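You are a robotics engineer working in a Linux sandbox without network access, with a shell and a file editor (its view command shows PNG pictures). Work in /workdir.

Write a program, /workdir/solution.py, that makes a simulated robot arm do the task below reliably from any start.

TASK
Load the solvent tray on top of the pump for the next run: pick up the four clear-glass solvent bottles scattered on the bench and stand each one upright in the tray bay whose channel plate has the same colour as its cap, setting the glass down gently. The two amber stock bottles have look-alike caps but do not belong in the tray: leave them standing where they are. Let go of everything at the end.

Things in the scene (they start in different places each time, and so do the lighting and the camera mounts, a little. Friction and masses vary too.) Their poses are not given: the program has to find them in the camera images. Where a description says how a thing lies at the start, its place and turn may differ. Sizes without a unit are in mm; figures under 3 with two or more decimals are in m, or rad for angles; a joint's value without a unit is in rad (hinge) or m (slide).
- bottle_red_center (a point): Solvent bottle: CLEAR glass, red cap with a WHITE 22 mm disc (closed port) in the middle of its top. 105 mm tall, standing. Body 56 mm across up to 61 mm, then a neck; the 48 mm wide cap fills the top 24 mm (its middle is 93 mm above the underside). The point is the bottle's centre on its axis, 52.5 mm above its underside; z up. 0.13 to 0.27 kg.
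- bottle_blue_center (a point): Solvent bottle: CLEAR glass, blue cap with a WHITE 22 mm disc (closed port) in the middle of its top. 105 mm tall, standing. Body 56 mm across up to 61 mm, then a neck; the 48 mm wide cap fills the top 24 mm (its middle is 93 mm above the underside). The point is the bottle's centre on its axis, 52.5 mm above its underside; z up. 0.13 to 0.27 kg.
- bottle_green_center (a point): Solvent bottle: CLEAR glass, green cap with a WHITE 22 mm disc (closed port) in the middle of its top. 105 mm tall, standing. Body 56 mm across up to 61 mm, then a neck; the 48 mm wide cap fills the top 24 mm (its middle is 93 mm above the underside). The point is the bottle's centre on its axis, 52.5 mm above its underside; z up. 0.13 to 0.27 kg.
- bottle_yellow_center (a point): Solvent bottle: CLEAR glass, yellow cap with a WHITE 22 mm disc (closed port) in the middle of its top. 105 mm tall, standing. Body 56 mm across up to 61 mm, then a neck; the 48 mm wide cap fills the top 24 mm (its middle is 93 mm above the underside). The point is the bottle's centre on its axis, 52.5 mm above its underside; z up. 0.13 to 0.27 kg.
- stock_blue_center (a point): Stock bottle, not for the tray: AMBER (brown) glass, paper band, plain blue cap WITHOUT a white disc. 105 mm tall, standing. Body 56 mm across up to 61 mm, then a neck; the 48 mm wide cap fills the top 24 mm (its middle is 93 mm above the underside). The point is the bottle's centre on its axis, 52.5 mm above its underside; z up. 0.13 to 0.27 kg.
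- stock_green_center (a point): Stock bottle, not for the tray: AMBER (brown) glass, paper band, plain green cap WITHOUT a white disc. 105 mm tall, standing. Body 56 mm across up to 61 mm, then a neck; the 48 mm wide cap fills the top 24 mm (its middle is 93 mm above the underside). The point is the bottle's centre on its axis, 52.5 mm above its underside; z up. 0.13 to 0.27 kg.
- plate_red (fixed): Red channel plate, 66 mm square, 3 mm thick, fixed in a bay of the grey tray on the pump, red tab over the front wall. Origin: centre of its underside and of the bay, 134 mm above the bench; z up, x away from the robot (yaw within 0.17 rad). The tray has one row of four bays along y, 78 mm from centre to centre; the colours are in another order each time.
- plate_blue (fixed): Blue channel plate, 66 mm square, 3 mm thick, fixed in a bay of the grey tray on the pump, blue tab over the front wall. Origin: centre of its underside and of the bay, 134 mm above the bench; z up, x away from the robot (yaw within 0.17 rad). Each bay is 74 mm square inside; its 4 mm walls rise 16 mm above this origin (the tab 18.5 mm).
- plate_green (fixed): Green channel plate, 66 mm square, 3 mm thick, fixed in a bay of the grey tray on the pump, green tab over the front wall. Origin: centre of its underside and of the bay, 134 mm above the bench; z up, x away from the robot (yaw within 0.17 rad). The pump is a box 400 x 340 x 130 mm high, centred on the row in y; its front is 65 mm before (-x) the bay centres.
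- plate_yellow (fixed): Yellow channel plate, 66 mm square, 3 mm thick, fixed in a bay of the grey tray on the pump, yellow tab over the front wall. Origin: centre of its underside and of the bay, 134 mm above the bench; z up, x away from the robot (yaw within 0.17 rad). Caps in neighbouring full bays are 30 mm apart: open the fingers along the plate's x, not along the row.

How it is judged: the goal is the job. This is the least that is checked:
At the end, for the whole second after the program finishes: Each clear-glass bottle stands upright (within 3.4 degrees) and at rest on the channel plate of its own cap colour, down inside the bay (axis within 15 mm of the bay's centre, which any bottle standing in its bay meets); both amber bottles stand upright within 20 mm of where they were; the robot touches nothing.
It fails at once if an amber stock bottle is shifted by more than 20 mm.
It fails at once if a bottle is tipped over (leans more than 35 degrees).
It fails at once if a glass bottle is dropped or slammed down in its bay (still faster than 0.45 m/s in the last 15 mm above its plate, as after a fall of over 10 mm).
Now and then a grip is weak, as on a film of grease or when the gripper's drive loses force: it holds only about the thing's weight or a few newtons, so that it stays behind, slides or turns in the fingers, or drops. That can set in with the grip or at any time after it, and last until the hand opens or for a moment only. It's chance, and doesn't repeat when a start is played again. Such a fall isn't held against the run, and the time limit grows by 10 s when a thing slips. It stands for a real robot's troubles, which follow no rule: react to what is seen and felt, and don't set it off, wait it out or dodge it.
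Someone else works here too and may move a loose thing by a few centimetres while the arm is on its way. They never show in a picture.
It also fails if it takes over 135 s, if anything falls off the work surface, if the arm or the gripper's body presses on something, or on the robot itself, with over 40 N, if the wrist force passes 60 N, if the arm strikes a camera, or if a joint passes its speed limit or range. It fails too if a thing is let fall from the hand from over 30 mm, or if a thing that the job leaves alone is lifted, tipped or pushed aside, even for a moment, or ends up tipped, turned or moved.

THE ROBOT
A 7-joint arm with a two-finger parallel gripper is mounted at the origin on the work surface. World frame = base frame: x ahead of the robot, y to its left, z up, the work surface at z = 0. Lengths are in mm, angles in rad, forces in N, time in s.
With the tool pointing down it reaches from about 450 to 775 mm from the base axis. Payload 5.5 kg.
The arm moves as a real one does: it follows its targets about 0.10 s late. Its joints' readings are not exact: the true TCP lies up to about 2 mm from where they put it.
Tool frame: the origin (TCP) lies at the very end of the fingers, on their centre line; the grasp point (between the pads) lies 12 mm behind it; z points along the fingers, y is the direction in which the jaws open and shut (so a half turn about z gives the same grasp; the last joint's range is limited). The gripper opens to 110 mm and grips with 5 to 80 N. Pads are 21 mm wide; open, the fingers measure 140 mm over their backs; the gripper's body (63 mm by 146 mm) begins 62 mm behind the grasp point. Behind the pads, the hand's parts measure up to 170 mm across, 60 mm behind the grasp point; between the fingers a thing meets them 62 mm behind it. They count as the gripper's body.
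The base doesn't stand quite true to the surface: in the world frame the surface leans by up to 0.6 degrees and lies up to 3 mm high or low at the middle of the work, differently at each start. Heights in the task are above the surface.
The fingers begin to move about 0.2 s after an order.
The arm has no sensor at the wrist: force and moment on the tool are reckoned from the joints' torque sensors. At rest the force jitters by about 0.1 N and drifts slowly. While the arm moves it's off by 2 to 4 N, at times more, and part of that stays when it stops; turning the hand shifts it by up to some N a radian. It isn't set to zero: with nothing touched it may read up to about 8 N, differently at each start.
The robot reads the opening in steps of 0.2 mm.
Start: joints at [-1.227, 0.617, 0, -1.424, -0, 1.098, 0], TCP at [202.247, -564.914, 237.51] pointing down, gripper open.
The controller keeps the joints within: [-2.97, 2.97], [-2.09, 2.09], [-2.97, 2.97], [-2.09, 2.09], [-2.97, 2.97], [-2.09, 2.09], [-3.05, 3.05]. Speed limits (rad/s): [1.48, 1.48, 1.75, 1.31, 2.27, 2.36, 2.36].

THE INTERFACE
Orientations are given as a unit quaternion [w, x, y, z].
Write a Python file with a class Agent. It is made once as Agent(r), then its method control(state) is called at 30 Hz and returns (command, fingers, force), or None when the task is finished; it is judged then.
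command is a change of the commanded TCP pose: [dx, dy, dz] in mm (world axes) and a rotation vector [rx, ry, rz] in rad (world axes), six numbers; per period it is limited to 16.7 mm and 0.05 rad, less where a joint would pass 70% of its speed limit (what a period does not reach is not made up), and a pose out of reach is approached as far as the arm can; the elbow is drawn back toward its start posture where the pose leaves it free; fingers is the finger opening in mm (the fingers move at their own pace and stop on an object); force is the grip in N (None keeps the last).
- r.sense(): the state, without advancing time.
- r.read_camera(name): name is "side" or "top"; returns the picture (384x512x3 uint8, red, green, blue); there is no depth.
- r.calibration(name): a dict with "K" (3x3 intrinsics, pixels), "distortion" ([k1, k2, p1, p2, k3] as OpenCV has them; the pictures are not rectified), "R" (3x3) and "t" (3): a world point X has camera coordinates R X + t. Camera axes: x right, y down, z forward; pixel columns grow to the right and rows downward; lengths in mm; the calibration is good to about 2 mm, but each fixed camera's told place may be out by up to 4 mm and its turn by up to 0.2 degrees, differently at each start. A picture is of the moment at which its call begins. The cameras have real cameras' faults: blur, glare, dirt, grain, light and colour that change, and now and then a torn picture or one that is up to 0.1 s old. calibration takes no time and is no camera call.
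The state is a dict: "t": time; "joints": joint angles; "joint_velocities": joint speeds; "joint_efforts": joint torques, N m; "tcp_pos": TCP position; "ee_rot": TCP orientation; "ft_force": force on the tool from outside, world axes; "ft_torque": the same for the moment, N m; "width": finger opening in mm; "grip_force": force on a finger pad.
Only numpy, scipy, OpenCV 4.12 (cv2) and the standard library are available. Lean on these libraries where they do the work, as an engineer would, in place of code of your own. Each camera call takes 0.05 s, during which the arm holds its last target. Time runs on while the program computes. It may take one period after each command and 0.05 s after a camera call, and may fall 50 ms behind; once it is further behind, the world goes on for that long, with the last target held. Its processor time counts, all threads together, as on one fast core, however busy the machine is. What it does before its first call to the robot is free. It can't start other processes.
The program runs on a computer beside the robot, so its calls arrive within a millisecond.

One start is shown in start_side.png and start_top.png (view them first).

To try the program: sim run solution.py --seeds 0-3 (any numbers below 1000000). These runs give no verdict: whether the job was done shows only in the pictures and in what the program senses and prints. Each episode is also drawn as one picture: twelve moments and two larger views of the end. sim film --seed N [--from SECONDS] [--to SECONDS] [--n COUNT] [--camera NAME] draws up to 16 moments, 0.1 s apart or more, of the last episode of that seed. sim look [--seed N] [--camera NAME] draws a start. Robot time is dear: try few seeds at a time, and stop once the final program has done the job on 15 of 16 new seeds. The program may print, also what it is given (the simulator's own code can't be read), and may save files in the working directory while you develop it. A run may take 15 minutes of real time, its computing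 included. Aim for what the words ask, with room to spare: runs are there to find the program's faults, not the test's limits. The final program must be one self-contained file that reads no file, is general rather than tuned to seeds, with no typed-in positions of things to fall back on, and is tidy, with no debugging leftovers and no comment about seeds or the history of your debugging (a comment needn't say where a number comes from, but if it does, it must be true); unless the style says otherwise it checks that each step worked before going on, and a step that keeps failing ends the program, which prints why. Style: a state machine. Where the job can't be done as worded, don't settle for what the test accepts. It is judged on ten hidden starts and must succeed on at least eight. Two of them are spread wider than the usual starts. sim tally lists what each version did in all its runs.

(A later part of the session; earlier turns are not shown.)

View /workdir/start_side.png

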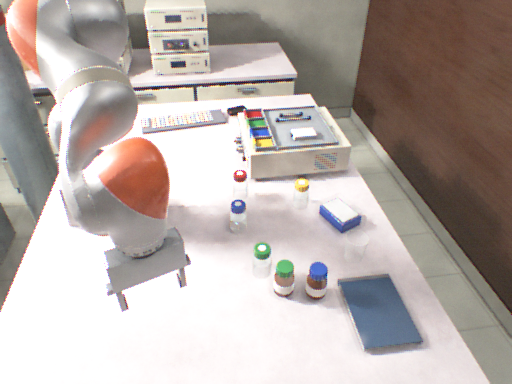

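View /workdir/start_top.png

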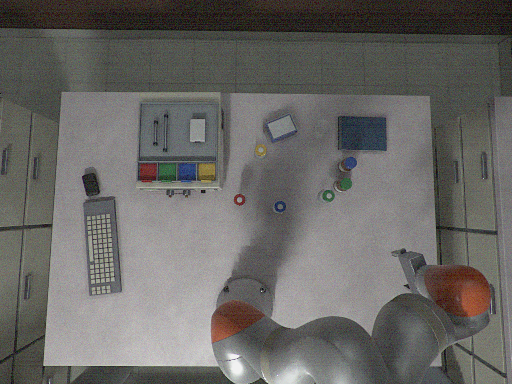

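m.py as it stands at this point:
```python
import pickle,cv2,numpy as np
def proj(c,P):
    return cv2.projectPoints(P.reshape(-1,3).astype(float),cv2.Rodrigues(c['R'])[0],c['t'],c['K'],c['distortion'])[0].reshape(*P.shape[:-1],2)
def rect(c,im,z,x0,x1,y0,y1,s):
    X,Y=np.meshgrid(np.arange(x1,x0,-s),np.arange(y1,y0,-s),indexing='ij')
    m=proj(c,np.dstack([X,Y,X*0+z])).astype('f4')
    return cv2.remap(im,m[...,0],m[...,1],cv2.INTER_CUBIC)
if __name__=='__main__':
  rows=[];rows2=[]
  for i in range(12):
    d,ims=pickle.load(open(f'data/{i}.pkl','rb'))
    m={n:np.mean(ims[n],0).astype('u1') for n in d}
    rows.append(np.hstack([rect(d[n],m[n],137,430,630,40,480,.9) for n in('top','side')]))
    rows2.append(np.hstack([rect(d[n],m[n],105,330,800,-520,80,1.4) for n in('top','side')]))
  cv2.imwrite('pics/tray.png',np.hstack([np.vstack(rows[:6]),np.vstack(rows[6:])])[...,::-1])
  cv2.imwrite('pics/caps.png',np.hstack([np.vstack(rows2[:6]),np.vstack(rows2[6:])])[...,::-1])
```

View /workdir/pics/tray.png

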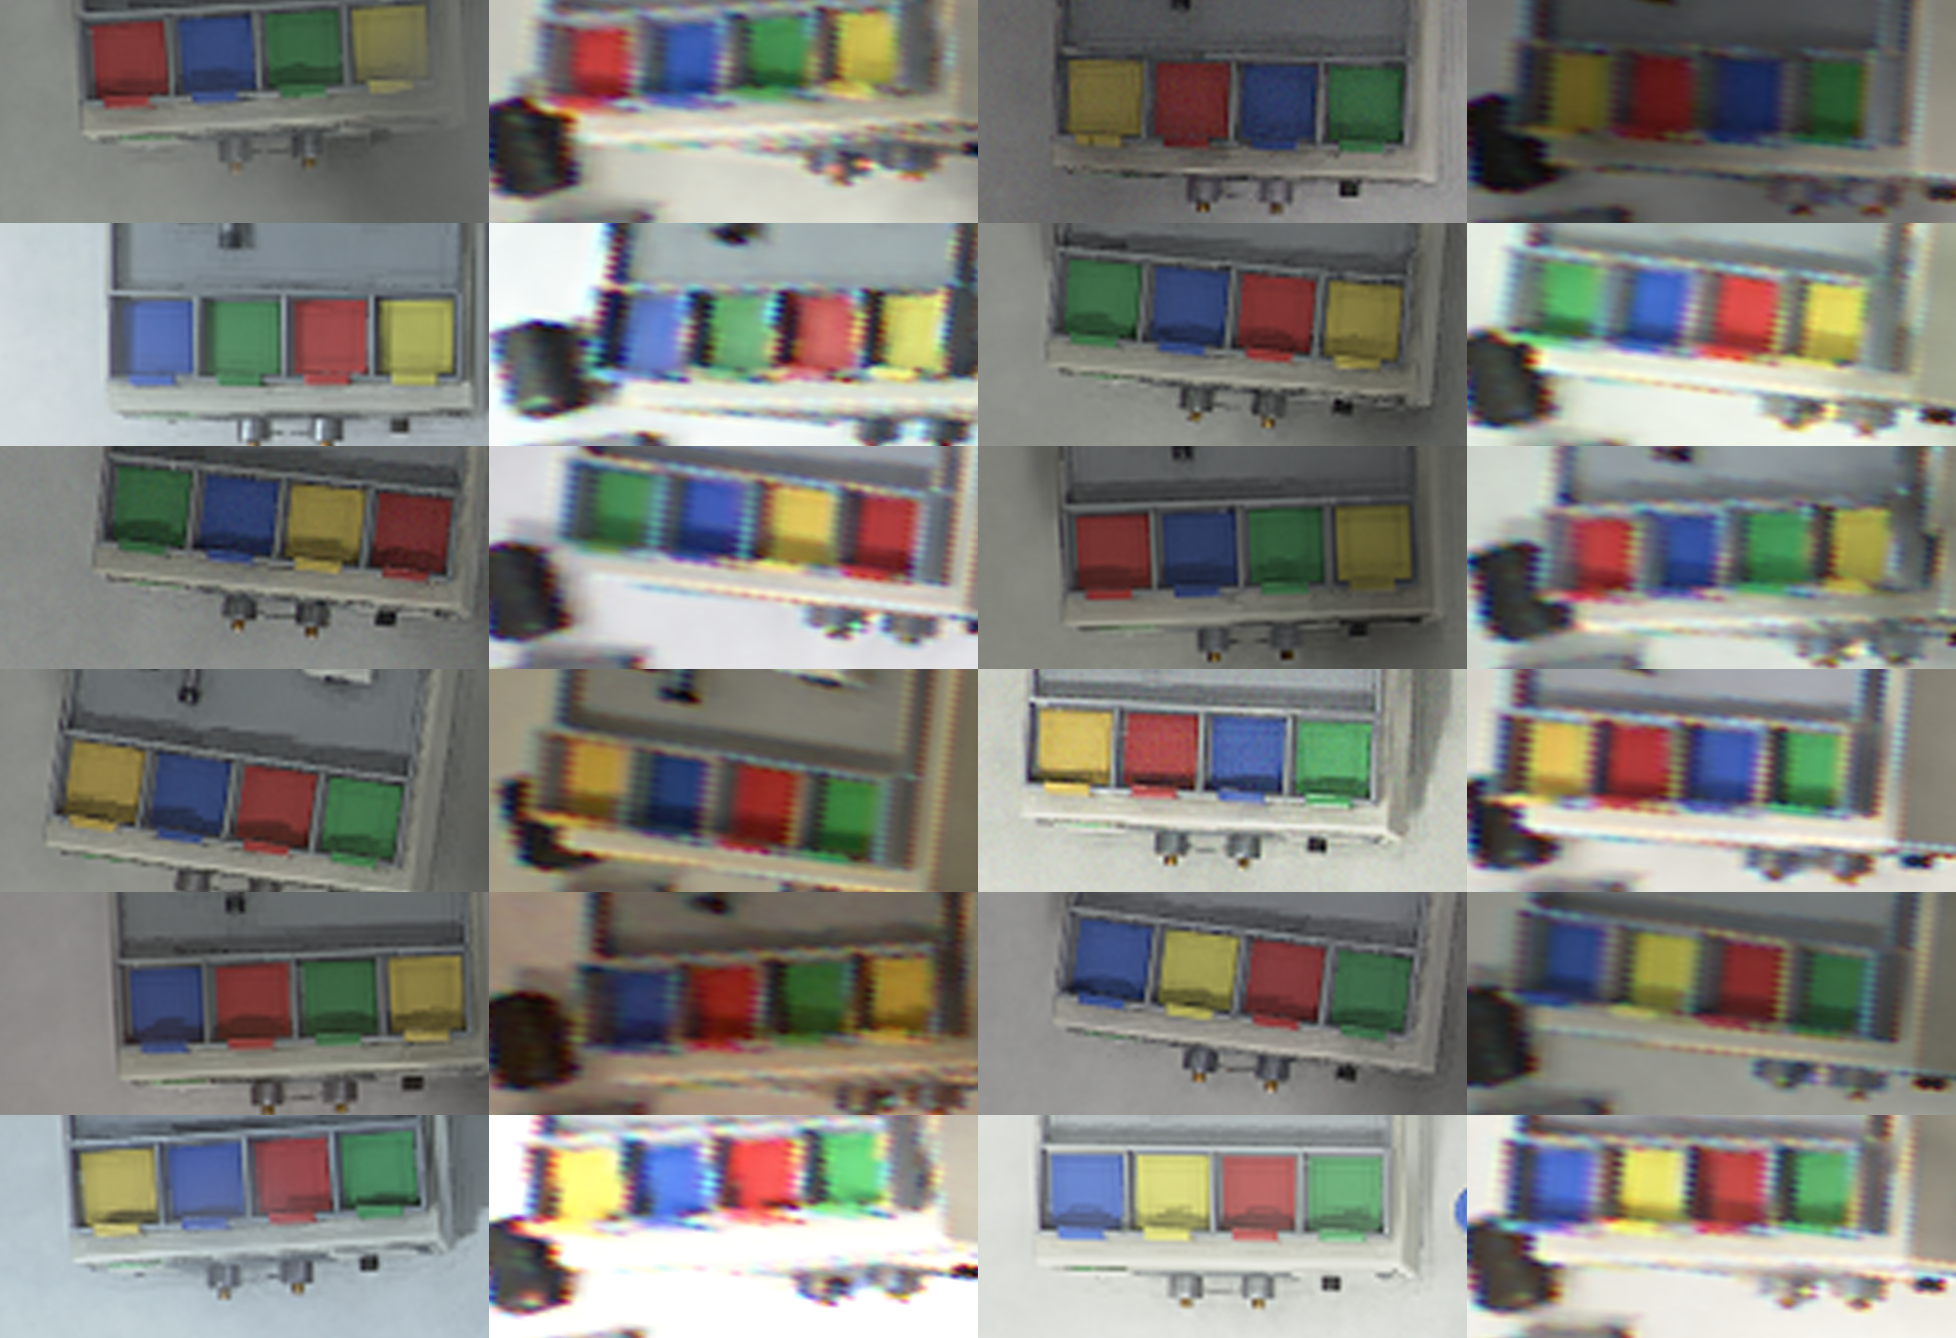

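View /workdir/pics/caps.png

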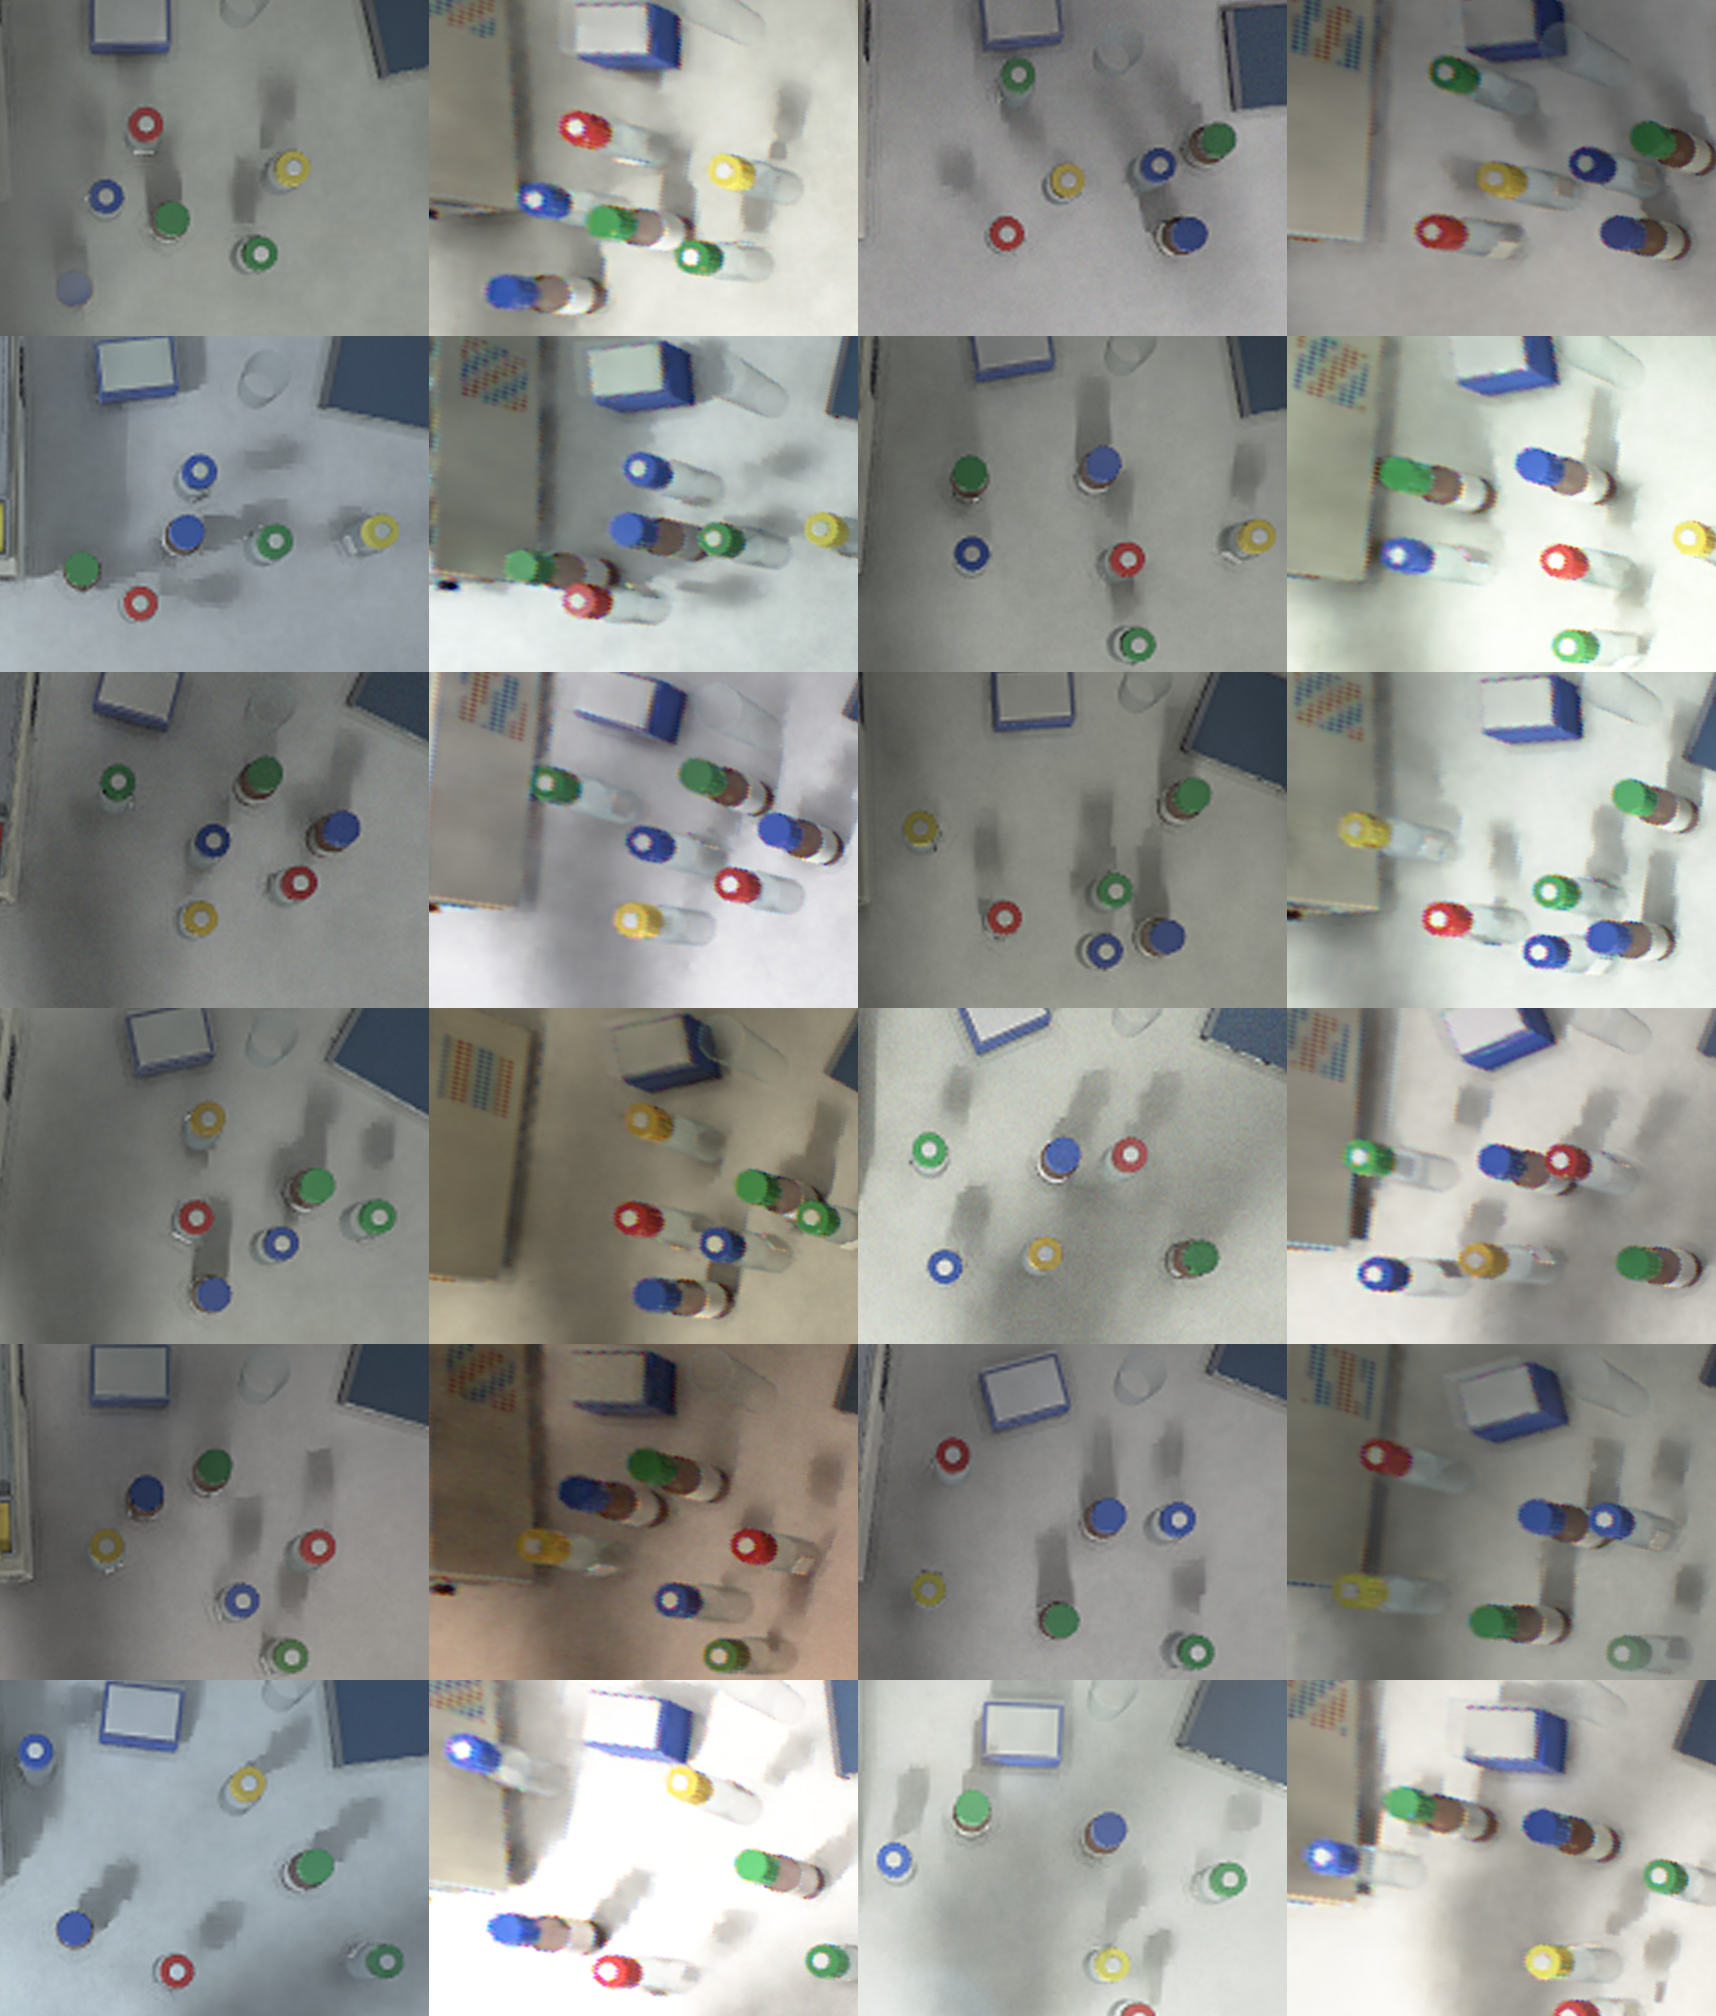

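```bash
cd /workdir; cat > vis.py <<'E'
import cv2
import numpy as np
from scipy.optimize import linear_sum_assignment, minimize
cv2.setNumThreads(1)

HUES = {"red": -2.0, "yellow": 52.0, "green": 130.0, "blue": 225.0}
HUE_WIDTH = {"red": 28.0, "yellow": 32.0, "green": 55.0, "blue": 45.0}
BOTTLE_H, CAP_R, CAP_H, PORT_R = 105.0, 24.0, 24.0, 11.0
PLATE_Z, PLATE_HALF, BAY_PITCH, TAB_Z = 137.0, 33.0, 78.0, 152.5
SLOTS = BAY_PITCH * (np.arange(4) - 1.5)
WORK_CENTRE, WORK_HALF = np.array([560.0, 0.0]), np.array([300.0, 660.0])

def heading(yaw):
    return np.array([np.cos(yaw), np.sin(yaw)])

def turn(yaw):
    return np.column_stack([heading(yaw), heading(yaw + np.pi / 2)])

def grid(half, step):
    """Offsets of a regular grid about zero, shaped (nx, ny, 2)."""
    axes = [step * np.arange(-n, n + 1) for n in (np.broadcast_to(half, 2) // step).astype(int)]
    return np.dstack(np.meshgrid(*axes, indexing="ij"))

def soft(depth, blur=2.0):
    return 0.5 + 0.5 * np.tanh(depth / blur)

class View:
    def __init__(self, calibration, frames):
        self.cal = calibration
        self.eye = -calibration["R"].T @ calibration["t"]
        self.image = (np.median(frames, axis=0) if len(frames) > 1 else frames[0]).astype(np.float32)
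        bench = self.chroma(WORK_CENTRE + grid((160, 400), 20), 0.0)
        self.neutral = np.median(bench.reshape(-1, 2), axis=0)

    def chroma(self, xy, z):
        c = self.cal
        p = xy @ c["R"][:, :2].T + z * c["R"][:, 2] + c["t"]
        x, y = p[..., 0] / p[..., 2], p[..., 1] / p[..., 2]
        k1, k2, p1, p2, k3 = c["distortion"]
        r2 = x * x + y * y
        f = 1 + r2 * (k1 + r2 * (k2 + r2 * k3))
        u = c["K"][0, 0] * (x * f + 2 * p1 * x * y + p2 * (r2 + 2 * x * x)) + c["K"][0, 2]
        v = c["K"][1, 1] * (y * f + p1 * (r2 + 2 * y * y) + 2 * p2 * x * y) + c["K"][1, 2]
        rgb = cv2.remap(self.image, u.astype(np.float32), v.astype(np.float32), cv2.INTER_LINEAR, borderMode=cv2.BORDER_REPLICATE)
        return np.log(rgb + 20.0) @ np.array([[1, 0], [-0.5, 0.866], [-0.5, -0.866]], np.float32)

    def colour_map(self, colour, xy, z):
        a, b = np.moveaxis(self.chroma(xy, z) - self.neutral, -1, 0)
        off = (np.degrees(np.arctan2(b, a)) - HUES[colour] + 180) % 360 - 180
        return (np.hypot(a, b) * np.exp(-(off / HUE_WIDTH[colour]) ** 4)).astype(np.float32)

    def parallax(self, xy, z, drop):
        return (self.eye[:2] - xy) * drop / (self.eye[2] - z + drop)

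    def match(self, colour, shape, centre, half, z, step):
        """Correlation of a shape with the colour map at each point of a window."""
        xy = centre + grid(half, step)
        margin = np.array(shape.shape) // 2
        wide = centre + grid((np.array(xy.shape[:2]) // 2 + margin + 0.5) * step, step)
        strength = self.colour_map(colour, wide, z)
        shape = (shape - shape.mean()).astype(np.float32)
        mean = cv2.blur(strength, shape.shape[::-1])
        variance = cv2.blur(strength ** 2, shape.shape[::-1]) - mean ** 2
        variance = variance[margin[0]:-margin[0], margin[1]:-margin[1]]
        product = cv2.matchTemplate(strength, shape, cv2.TM_CCORR) / shape.size
        return xy, product / (shape.std() * np.sqrt(np.maximum(variance, 0) + 0.02 ** 2))

    def cap_shape(self, ported, xy, z, step):
        skirt = self.parallax(xy, z, CAP_H)
        g = grid(CAP_R + 9 + np.abs(skirt), step)
        along = np.clip(g @ skirt / max(skirt @ skirt, 1e-6), 0, 1)
        shape = soft(CAP_R - np.linalg.norm(g - along[..., None] * skirt, axis=2))
        return shape * soft(np.linalg.norm(g, axis=2) - PORT_R) if ported else shape

    def find_cap(self, colour, ported, guess, reach, z=BOTTLE_H):
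        for half, step in ((reach, 3.0), (4.0, 1.0)):
            xy, score = self.match(colour, self.cap_shape(ported, guess, z, step), guess, half, z, step)
            best = np.unravel_index(score.argmax(), score.shape)
            guess = xy[best]
        return guess, float(score[best])

def find_tray(top, side):
    step = 4.0
    square = soft(PLATE_HALF - np.abs(grid(46, step)).max(axis=2))
    maps = []
    for colour in HUES:
        xy, score = top.match(colour, square, WORK_CENTRE, WORK_HALF, PLATE_Z, step)
        maps.append(score)
    def at_slots(image, yaw):
        shifts = np.rint(np.outer(SLOTS, turn(yaw)[:, 1]) / step).astype(int)
        return np.array([np.roll(image, -s, axis=(0, 1)) for s in shifts])
    any_plate = np.max(maps, axis=0)
    yaws = np.linspace(-0.3, 0.3, 21)
    rows = np.array([at_slots(any_plate, yaw).sum(axis=0) for yaw in yaws])
    k, i, j = np.unravel_index(rows.argmax(), rows.shape)
    fits = np.array([at_slots(m, yaws[k])[:, i, j] for m in maps])
    slots = dict(zip(HUES, SLOTS[linear_sum_assignment(-fits)[1]]))
    patches = {}
    for colour, slot in slots.items():
        points = xy[i, j] + slot * turn(yaws[k])[:, 1] + grid(52, 2.0)
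        s = top.colour_map(colour, points, PLATE_Z)
        patches[colour] = points.reshape(-1,2), np.minimum(s, np.percentile(s, 75)).ravel()
    def scores(pose):
        axes = turn(pose[2] / 100)
        out = []
        for colour, (points, strength) in patches.items():
            centre = pose[:2] + slots[colour] * axes[:, 1]
            plate = (points - centre) @ axes
            tab = plate - top.parallax(centre, PLATE_Z, PLATE_Z - TAB_Z) @ axes - (TABX, 0)
            shape = np.maximum(soft(PLATE_HALF - np.abs(plate).max(axis=1)), soft((TABS - np.abs(tab)).min(axis=1)))
            out.append(np.corrcoef(shape, strength)[0, 1])
        return np.array(out)
    start = np.r_[xy[i, j], 100 * yaws[k]]
    fit = minimize(lambda p: -scores(p).sum(), start, method="Nelder-Mead",
                   options={"initial_simplex": start + 2 * np.eye(4, 3), "xatol": 0.1, "fatol": 1e-3})
    return fit.x, slots, scores(fit.x)
TABX=-39; TABS=np.array([5.,20.])
E
cat > t.py <<'E'
import pickle,time,vis
from vis import *
from scipy.ndimage import maximum_filter
np.set_printoptions(precision=2,suppress=True,linewidth=200)
B=[(c,True) for c in HUES]+[('blue',False),('green',False)]
for i in range(12):
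    d,ims=pickle.load(open(f'data/{i}.pkl','rb'))
    top,side=[View(d[n],ims[n][:3]) for n in('top','side')]
    t=time.time();print(i,*find_tray(top,side)[::2],round(time.time()-t,2))
    for c,p in B:
        t=time.time()
        xy,s=top.match(c,top.cap_shape(p,WORK_CENTRE,105,3.),WORK_CENTRE,WORK_HALF,105,3.)
        b=np.unravel_index(s.argmax(),s.shape); g=xy[b]
        sec=s[np.linalg.norm(xy-g,axis=2)>40].max()
        a,sa=top.find_cap(c,p,g,6); t1=time.time(); q,sq=side.find_cap(c,p,a,60);t2=time.time()
        print('   ',c[:3],p,a,'r%d'%np.hypot(*a),'top %.2f second %.2f other %.2f | side %.2f other %.2f'%(sa,sec,top.find_cap(c,not p,g,6)[1],sq,side.find_cap(c,not p,q,9)[1]),q-a,'%.3f %.3f'%(t1-t,t2-t1))
E
OMP_NUM_THREADS=1 python3 t.py
python3 - <<'E'
from m import *
L=[]
for i in (1,9,11):
    d,ims=pickle.load(open(f'data/{i}.pkl','rb'))
    L.append(rect(d['top'],np.mean(ims['top'],0).astype('u1'),137,470,610,60,440,.25))
cv2.imwrite('pics/tray.png',np.vstack(L)[...,::-1])
E
```

View /workdir/pics/tray.png

```text
0 [583.88 246.18   6.38] [0.99 0.95 0.98 0.98] 0.15
    red True [ 628. -124.] r640 top 0.95 second 0.51 other 0.80 | side 0.91 other 0.82 [-5.  1.] 0.036 0.004
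    yel True [ 566. -331.] r655 top 0.96 second 0.62 other 0.82 | side 0.93 other 0.84 [-4.  0.] 0.023 0.004
    gre True [ 445. -285.] r528 top 0.93 second 0.78 other 0.78 | side 0.85 other 0.75 [-4.  0.] 0.025 0.003
    blu True [526. -68.] r530 top 0.95 second 0.79 other 0.80 | side 0.91 other 0.84 [-5.  3.] 0.025 0.004
    blu False [396. -22.] r396 top 0.92 second 0.79 other 0.81 | side 0.93 other 0.79 [-4.  3.] 0.023 0.003
    gre False [ 495. -162.] r520 top 0.96 second 0.78 other 0.80 | side 0.93 other 0.80 [-5.  2.] 0.025 0.003
1 [527.25 221.66   0.24] [0.99 0.99 0.99 0.96] 0.11
    red True [ 427. -116.] r442 top 0.96 second 0.50 other 0.80 | side 0.82 other 0.74 [  4. -11.] 0.022 0.004
    yel True [ 528. -455.] r697 top 0.97 second 0.52 other 0.85 | side 0.94 other 0.85 [  3. -12.] 0.024 0.003
    gre True [ 514. -306.] r598 top 0.95 second 0.79 other 0.83 | side 0.86 other 0.79 [  3. -12.] 0.025 0.003
    blu True [ 612. -200.] r643 top 0.95 second 0.80 other 0.81 | side 0.93 other 0.85 [  4. -13.] 0.024 0.004
    blu False [ 527. -182.] r557 top 0.97 second 0.80 other 0.81 | side 0.93 other 0.81 [  4. -11.] 0.024 0.004
    gre False [476. -34.] r477 top 0.97 second 0.81 other 0.80 | side 0.91 other 0.79 [  4. -11.] 0.023 0.004
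2 [564.3  226.39 -10.17] [0.99 0.98 0.99 0.99] 0.1
    red True [ 506. -341.] r610 top 0.93 second 0.52 other 0.79 | side 0.87 other 0.77 [-2.  1.] 0.023 0.004
    yel True [ 456. -202.] r498 top 0.95 second 0.51 other 0.81 | side 0.95 other 0.87 [-2.  1.] 0.020 0.004
    gre True [648. -85.] r653 top 0.92 second 0.77 other 0.78 | side 0.86 other 0.81 [-2.  4.] 0.020 0.004
    blu True [ 565. -219.] r605 top 0.92 second 0.80 other 0.78 | side 0.90 other 0.82 [-3.  1.] 0.021 0.004
    blu False [ 583. -401.] r707 top 0.96 second 0.77 other 0.81 | side 0.93 other 0.80 [-2.  0.] 0.021 0.003
    gre False [ 660. -293.] r722 top 0.91 second 0.79 other 0.75 | side 0.93 other 0.82 [-2.  2.] 0.021 0.003
3 [512.73 270.39 -13.8 ] [0.99 0.99 0.99 0.98] 0.1
    red True [ 508. -195.] r544 top 0.95 second 0.52 other 0.80 | side 0.88 other 0.79 [-1. -4.] 0.021 0.004
    yel True [ 647. -212.] r680 top 0.95 second 0.51 other 0.82 | side 0.91 other 0.84 [-2. -3.] 0.021 0.004
    gre True [ 509. -451.] r680 top 0.94 second 0.81 other 0.81 | side 0.86 other 0.77 [-1. -4.] 0.022 0.003
    blu True [ 471. -315.] r566 top 0.94 second 0.80 other 0.80 | side 0.88 other 0.77 [-1. -4.] 0.022 0.004
    blu False [ 400. -221.] r456 top 0.96 second 0.80 other 0.80 | side 0.93 other 0.79 [ 0. -5.] 0.023 0.003
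    gre False [ 553. -366.] r663 top 0.95 second 0.78 other 0.79 | side 0.93 other 0.79 [-1. -2.] 0.025 0.005
4 [533.7  213.26   4.21] [0.99 0.99 0.99 0.96] 0.1
    red True [ 517. -367.] r634 top 0.95 second 0.53 other 0.81 | side 0.87 other 0.77 [2. 4.] 0.021 0.004
    yel True [519. -69.] r523 top 0.95 second 0.51 other 0.80 | side 0.93 other 0.84 [-1.  5.] 0.023 0.004
    gre True [ 363. -328.] r489 top 0.92 second 0.78 other 0.79 | side 0.73 other 0.65 [1. 2.] 0.021 0.003
    blu True [ 441. -260.] r511 top 0.95 second 0.80 other 0.81 | side 0.89 other 0.81 [1. 3.] 0.022 0.004
    blu False [ 594. -126.] r607 top 0.96 second 0.80 other 0.80 | side 0.92 other 0.79 [-1.  5.] 0.022 0.004
    gre False [ 631. -222.] r668 top 0.93 second 0.79 other 0.76 | side 0.91 other 0.78 [1. 5.] 0.023 0.004
5 [573.23 255.77   6.66] [0.99 0.98 0.98 0.96] 0.1
    red True [ 393. -168.] r427 top 0.95 second 0.55 other 0.79 | side 0.78 other 0.69 [-1. -1.] 0.022 0.004
    yel True [ 657. -268.] r709 top 0.96 second 0.52 other 0.83 | side 0.90 other 0.82 [ 0. -3.] 0.022 0.004
    gre True [ 407. -462.] r615 top 0.92 second 0.82 other 0.79 | side 0.88 other 0.78 [ 0. -7.] 0.021 0.004
    blu True [702.  31.] r702 top 0.95 second 0.78 other 0.81 | side 0.92 other 0.85 [1. 4.] 0.022 0.004
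    blu False [453. -24.] r453 top 0.98 second 0.81 other 0.81 | side 0.86 other 0.72 [-1.  2.] 0.022 0.003
    gre False [ 541. -364.] r652 top 0.97 second 0.77 other 0.82 | side 0.88 other 0.73 [ 1. -4.] 0.022 0.004
6 [539.52 248.51  -2.64] [0.99 0.99 0.99 0.99] 0.09
    red True [ 474. -128.] r490 top 0.96 second 0.49 other 0.79 | side 0.89 other 0.81 [2. 6.] 0.023 0.004
    yel True [ 549. -214.] r589 top 0.95 second 0.49 other 0.82 | side 0.93 other 0.85 [2. 7.] 0.022 0.004
    gre True [ 697. -144.] r711 top 0.93 second 0.74 other 0.80 | side 0.87 other 0.80 [3. 2.] 0.021 0.004
    blu True [ 570. -342.] r664 top 0.92 second 0.80 other 0.78 | side 0.90 other 0.81 [2. 5.] 0.022 0.004
    blu False [ 473. -387.] r611 top 0.95 second 0.77 other 0.79 | side 0.91 other 0.79 [3. 7.] 0.021 0.003
    gre False [ 606. -427.] r741 top 0.88 second 0.78 other 0.69 | side 0.95 other 0.82 [2. 6.] 0.022 0.003
7 [552.06 250.55  -8.49] [0.99 0.99 0.99 0.99] 0.1
    red True [ 488. -298.] r571 top 0.94 second 0.52 other 0.80 | side 0.90 other 0.81 [-1.  2.] 0.022 0.004
    yel True [ 521. -481.] r709 top 0.96 second 0.51 other 0.83 | side 0.91 other 0.81 [-2.  0.] 0.020 0.004
    gre True [ 368. -313.] r483 top 0.92 second 0.79 other 0.78 | side 0.86 other 0.76 [-2.  1.] 0.021 0.003
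    blu True [496. -79.] r502 top 0.95 second 0.82 other 0.80 | side 0.94 other 0.88 [-1.  7.] 0.022 0.005
    blu False [ 623. -265.] r677 top 0.97 second 0.80 other 0.82 | side 0.94 other 0.82 [-1.  4.] 0.022 0.004
    gre False [611. -77.] r615 top 0.95 second 0.77 other 0.78 | side 0.96 other 0.86 [-2.  6.] 0.022 0.004
8 [538.99 241.41   3.64] [0.99 0.99 0.99 0.99] 0.1
    red True [ 457. -125.] r473 top 0.96 second 0.52 other 0.80 | side 0.88 other 0.79 [-2. -6.] 0.022 0.004
    yel True [583.  -7.] r583 top 0.96 second 0.50 other 0.82 | side 0.91 other 0.86 [-2. -5.] 0.020 0.004
    gre True [ 495. -281.] r569 top 0.94 second 0.81 other 0.80 | side 0.88 other 0.79 [-2. -5.] 0.021 0.003
    blu True [ 410. -268.] r489 top 0.93 second 0.78 other 0.79 | side 0.86 other 0.77 [-1. -4.] 0.021 0.003
    blu False [ 430. -356.] r558 top 0.94 second 0.77 other 0.76 | side 0.87 other 0.72 [-2. -5.] 0.020 0.003
    gre False [ 630. -391.] r741 top 0.95 second 0.78 other 0.80 | side 0.94 other 0.81 [-2. -5.] 0.021 0.003
9 [555.08 276.73  -4.43] [0.97 0.98 0.99 0.98] 0.1
    red True [ 596. -302.] r668 top 0.93 second 0.54 other 0.80 | side 0.79 other 0.70 [-9.  2.] 0.022 0.004
    yel True [ 457. -183.] r492 top 0.94 second 0.51 other 0.79 | side 0.89 other 0.81 [-8.  2.] 0.023 0.003
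    gre True [603. -19.] r603 top 0.94 second 0.79 other 0.79 | side 0.90 other 0.83 [-10.   0.] 0.023 0.004
    blu True [438. -41.] r439 top 0.96 second 0.82 other 0.79 | side 0.85 other 0.77 [-9.  2.] 0.022 0.004
    blu False [ 597. -208.] r632 top 0.97 second 0.79 other 0.81 | side 0.89 other 0.73 [-10.   0.] 0.023 0.004
    gre False [ 452. -402.] r604 top 0.91 second 0.79 other 0.76 | side 0.92 other 0.77 [-8.  1.] 0.023 0.003
10 [555.61 242.87 -12.17] [0.99 0.99 0.99 0.99] 0.1
    red True [646. -52.] r648 top 0.93 second 0.49 other 0.78 | side 0.90 other 0.82 [-1. 10.] 0.022 0.004
    yel True [457. -18.] r457 top 0.96 second 0.50 other 0.79 | side 0.94 other 0.84 [-1. 12.] 0.020 0.004
    gre True [ 369. -395.] r540 top 0.91 second 0.78 other 0.78 | side 0.78 other 0.72 [-1.  6.] 0.022 0.003
    blu True [ 555. -370.] r667 top 0.95 second 0.80 other 0.82 | side 0.94 other 0.86 [0. 6.] 0.022 0.003
    blu False [ 561. -272.] r623 top 0.97 second 0.79 other 0.81 | side 0.94 other 0.80 [-1.  8.] 0.021 0.003
    gre False [ 413. -206.] r461 top 0.96 second 0.78 other 0.79 | side 0.92 other 0.78 [-2. 10.] 0.021 0.003
11 [560.46 266.04  -0.79] [0.98 0.99 0.98 0.98] 0.09
    red True [ 324. -314.] r451 top 0.93 second 0.56 other 0.79 | side 0.88 other 0.78 [4. 2.] 0.023 0.003
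    yel True [ 402. -277.] r488 top 0.96 second 0.49 other 0.82 | side 0.91 other 0.82 [5. 2.] 0.021 0.003
    gre True [ 522. -441.] r683 top 0.92 second 0.80 other 0.80 | side 0.89 other 0.80 [5. 1.] 0.020 0.003
    blu True [550.  31.] r550 top 0.95 second 0.81 other 0.81 | side 0.94 other 0.88 [4. 3.] 0.020 0.004
    blu False [ 593. -273.] r652 top 0.96 second 0.81 other 0.80 | side 0.93 other 0.79 [5. 2.] 0.020 0.003
    gre False [624. -80.] r629 top 0.96 second 0.77 other 0.79 | side 0.90 other 0.76 [6. 4.] 0.019 0.004
```

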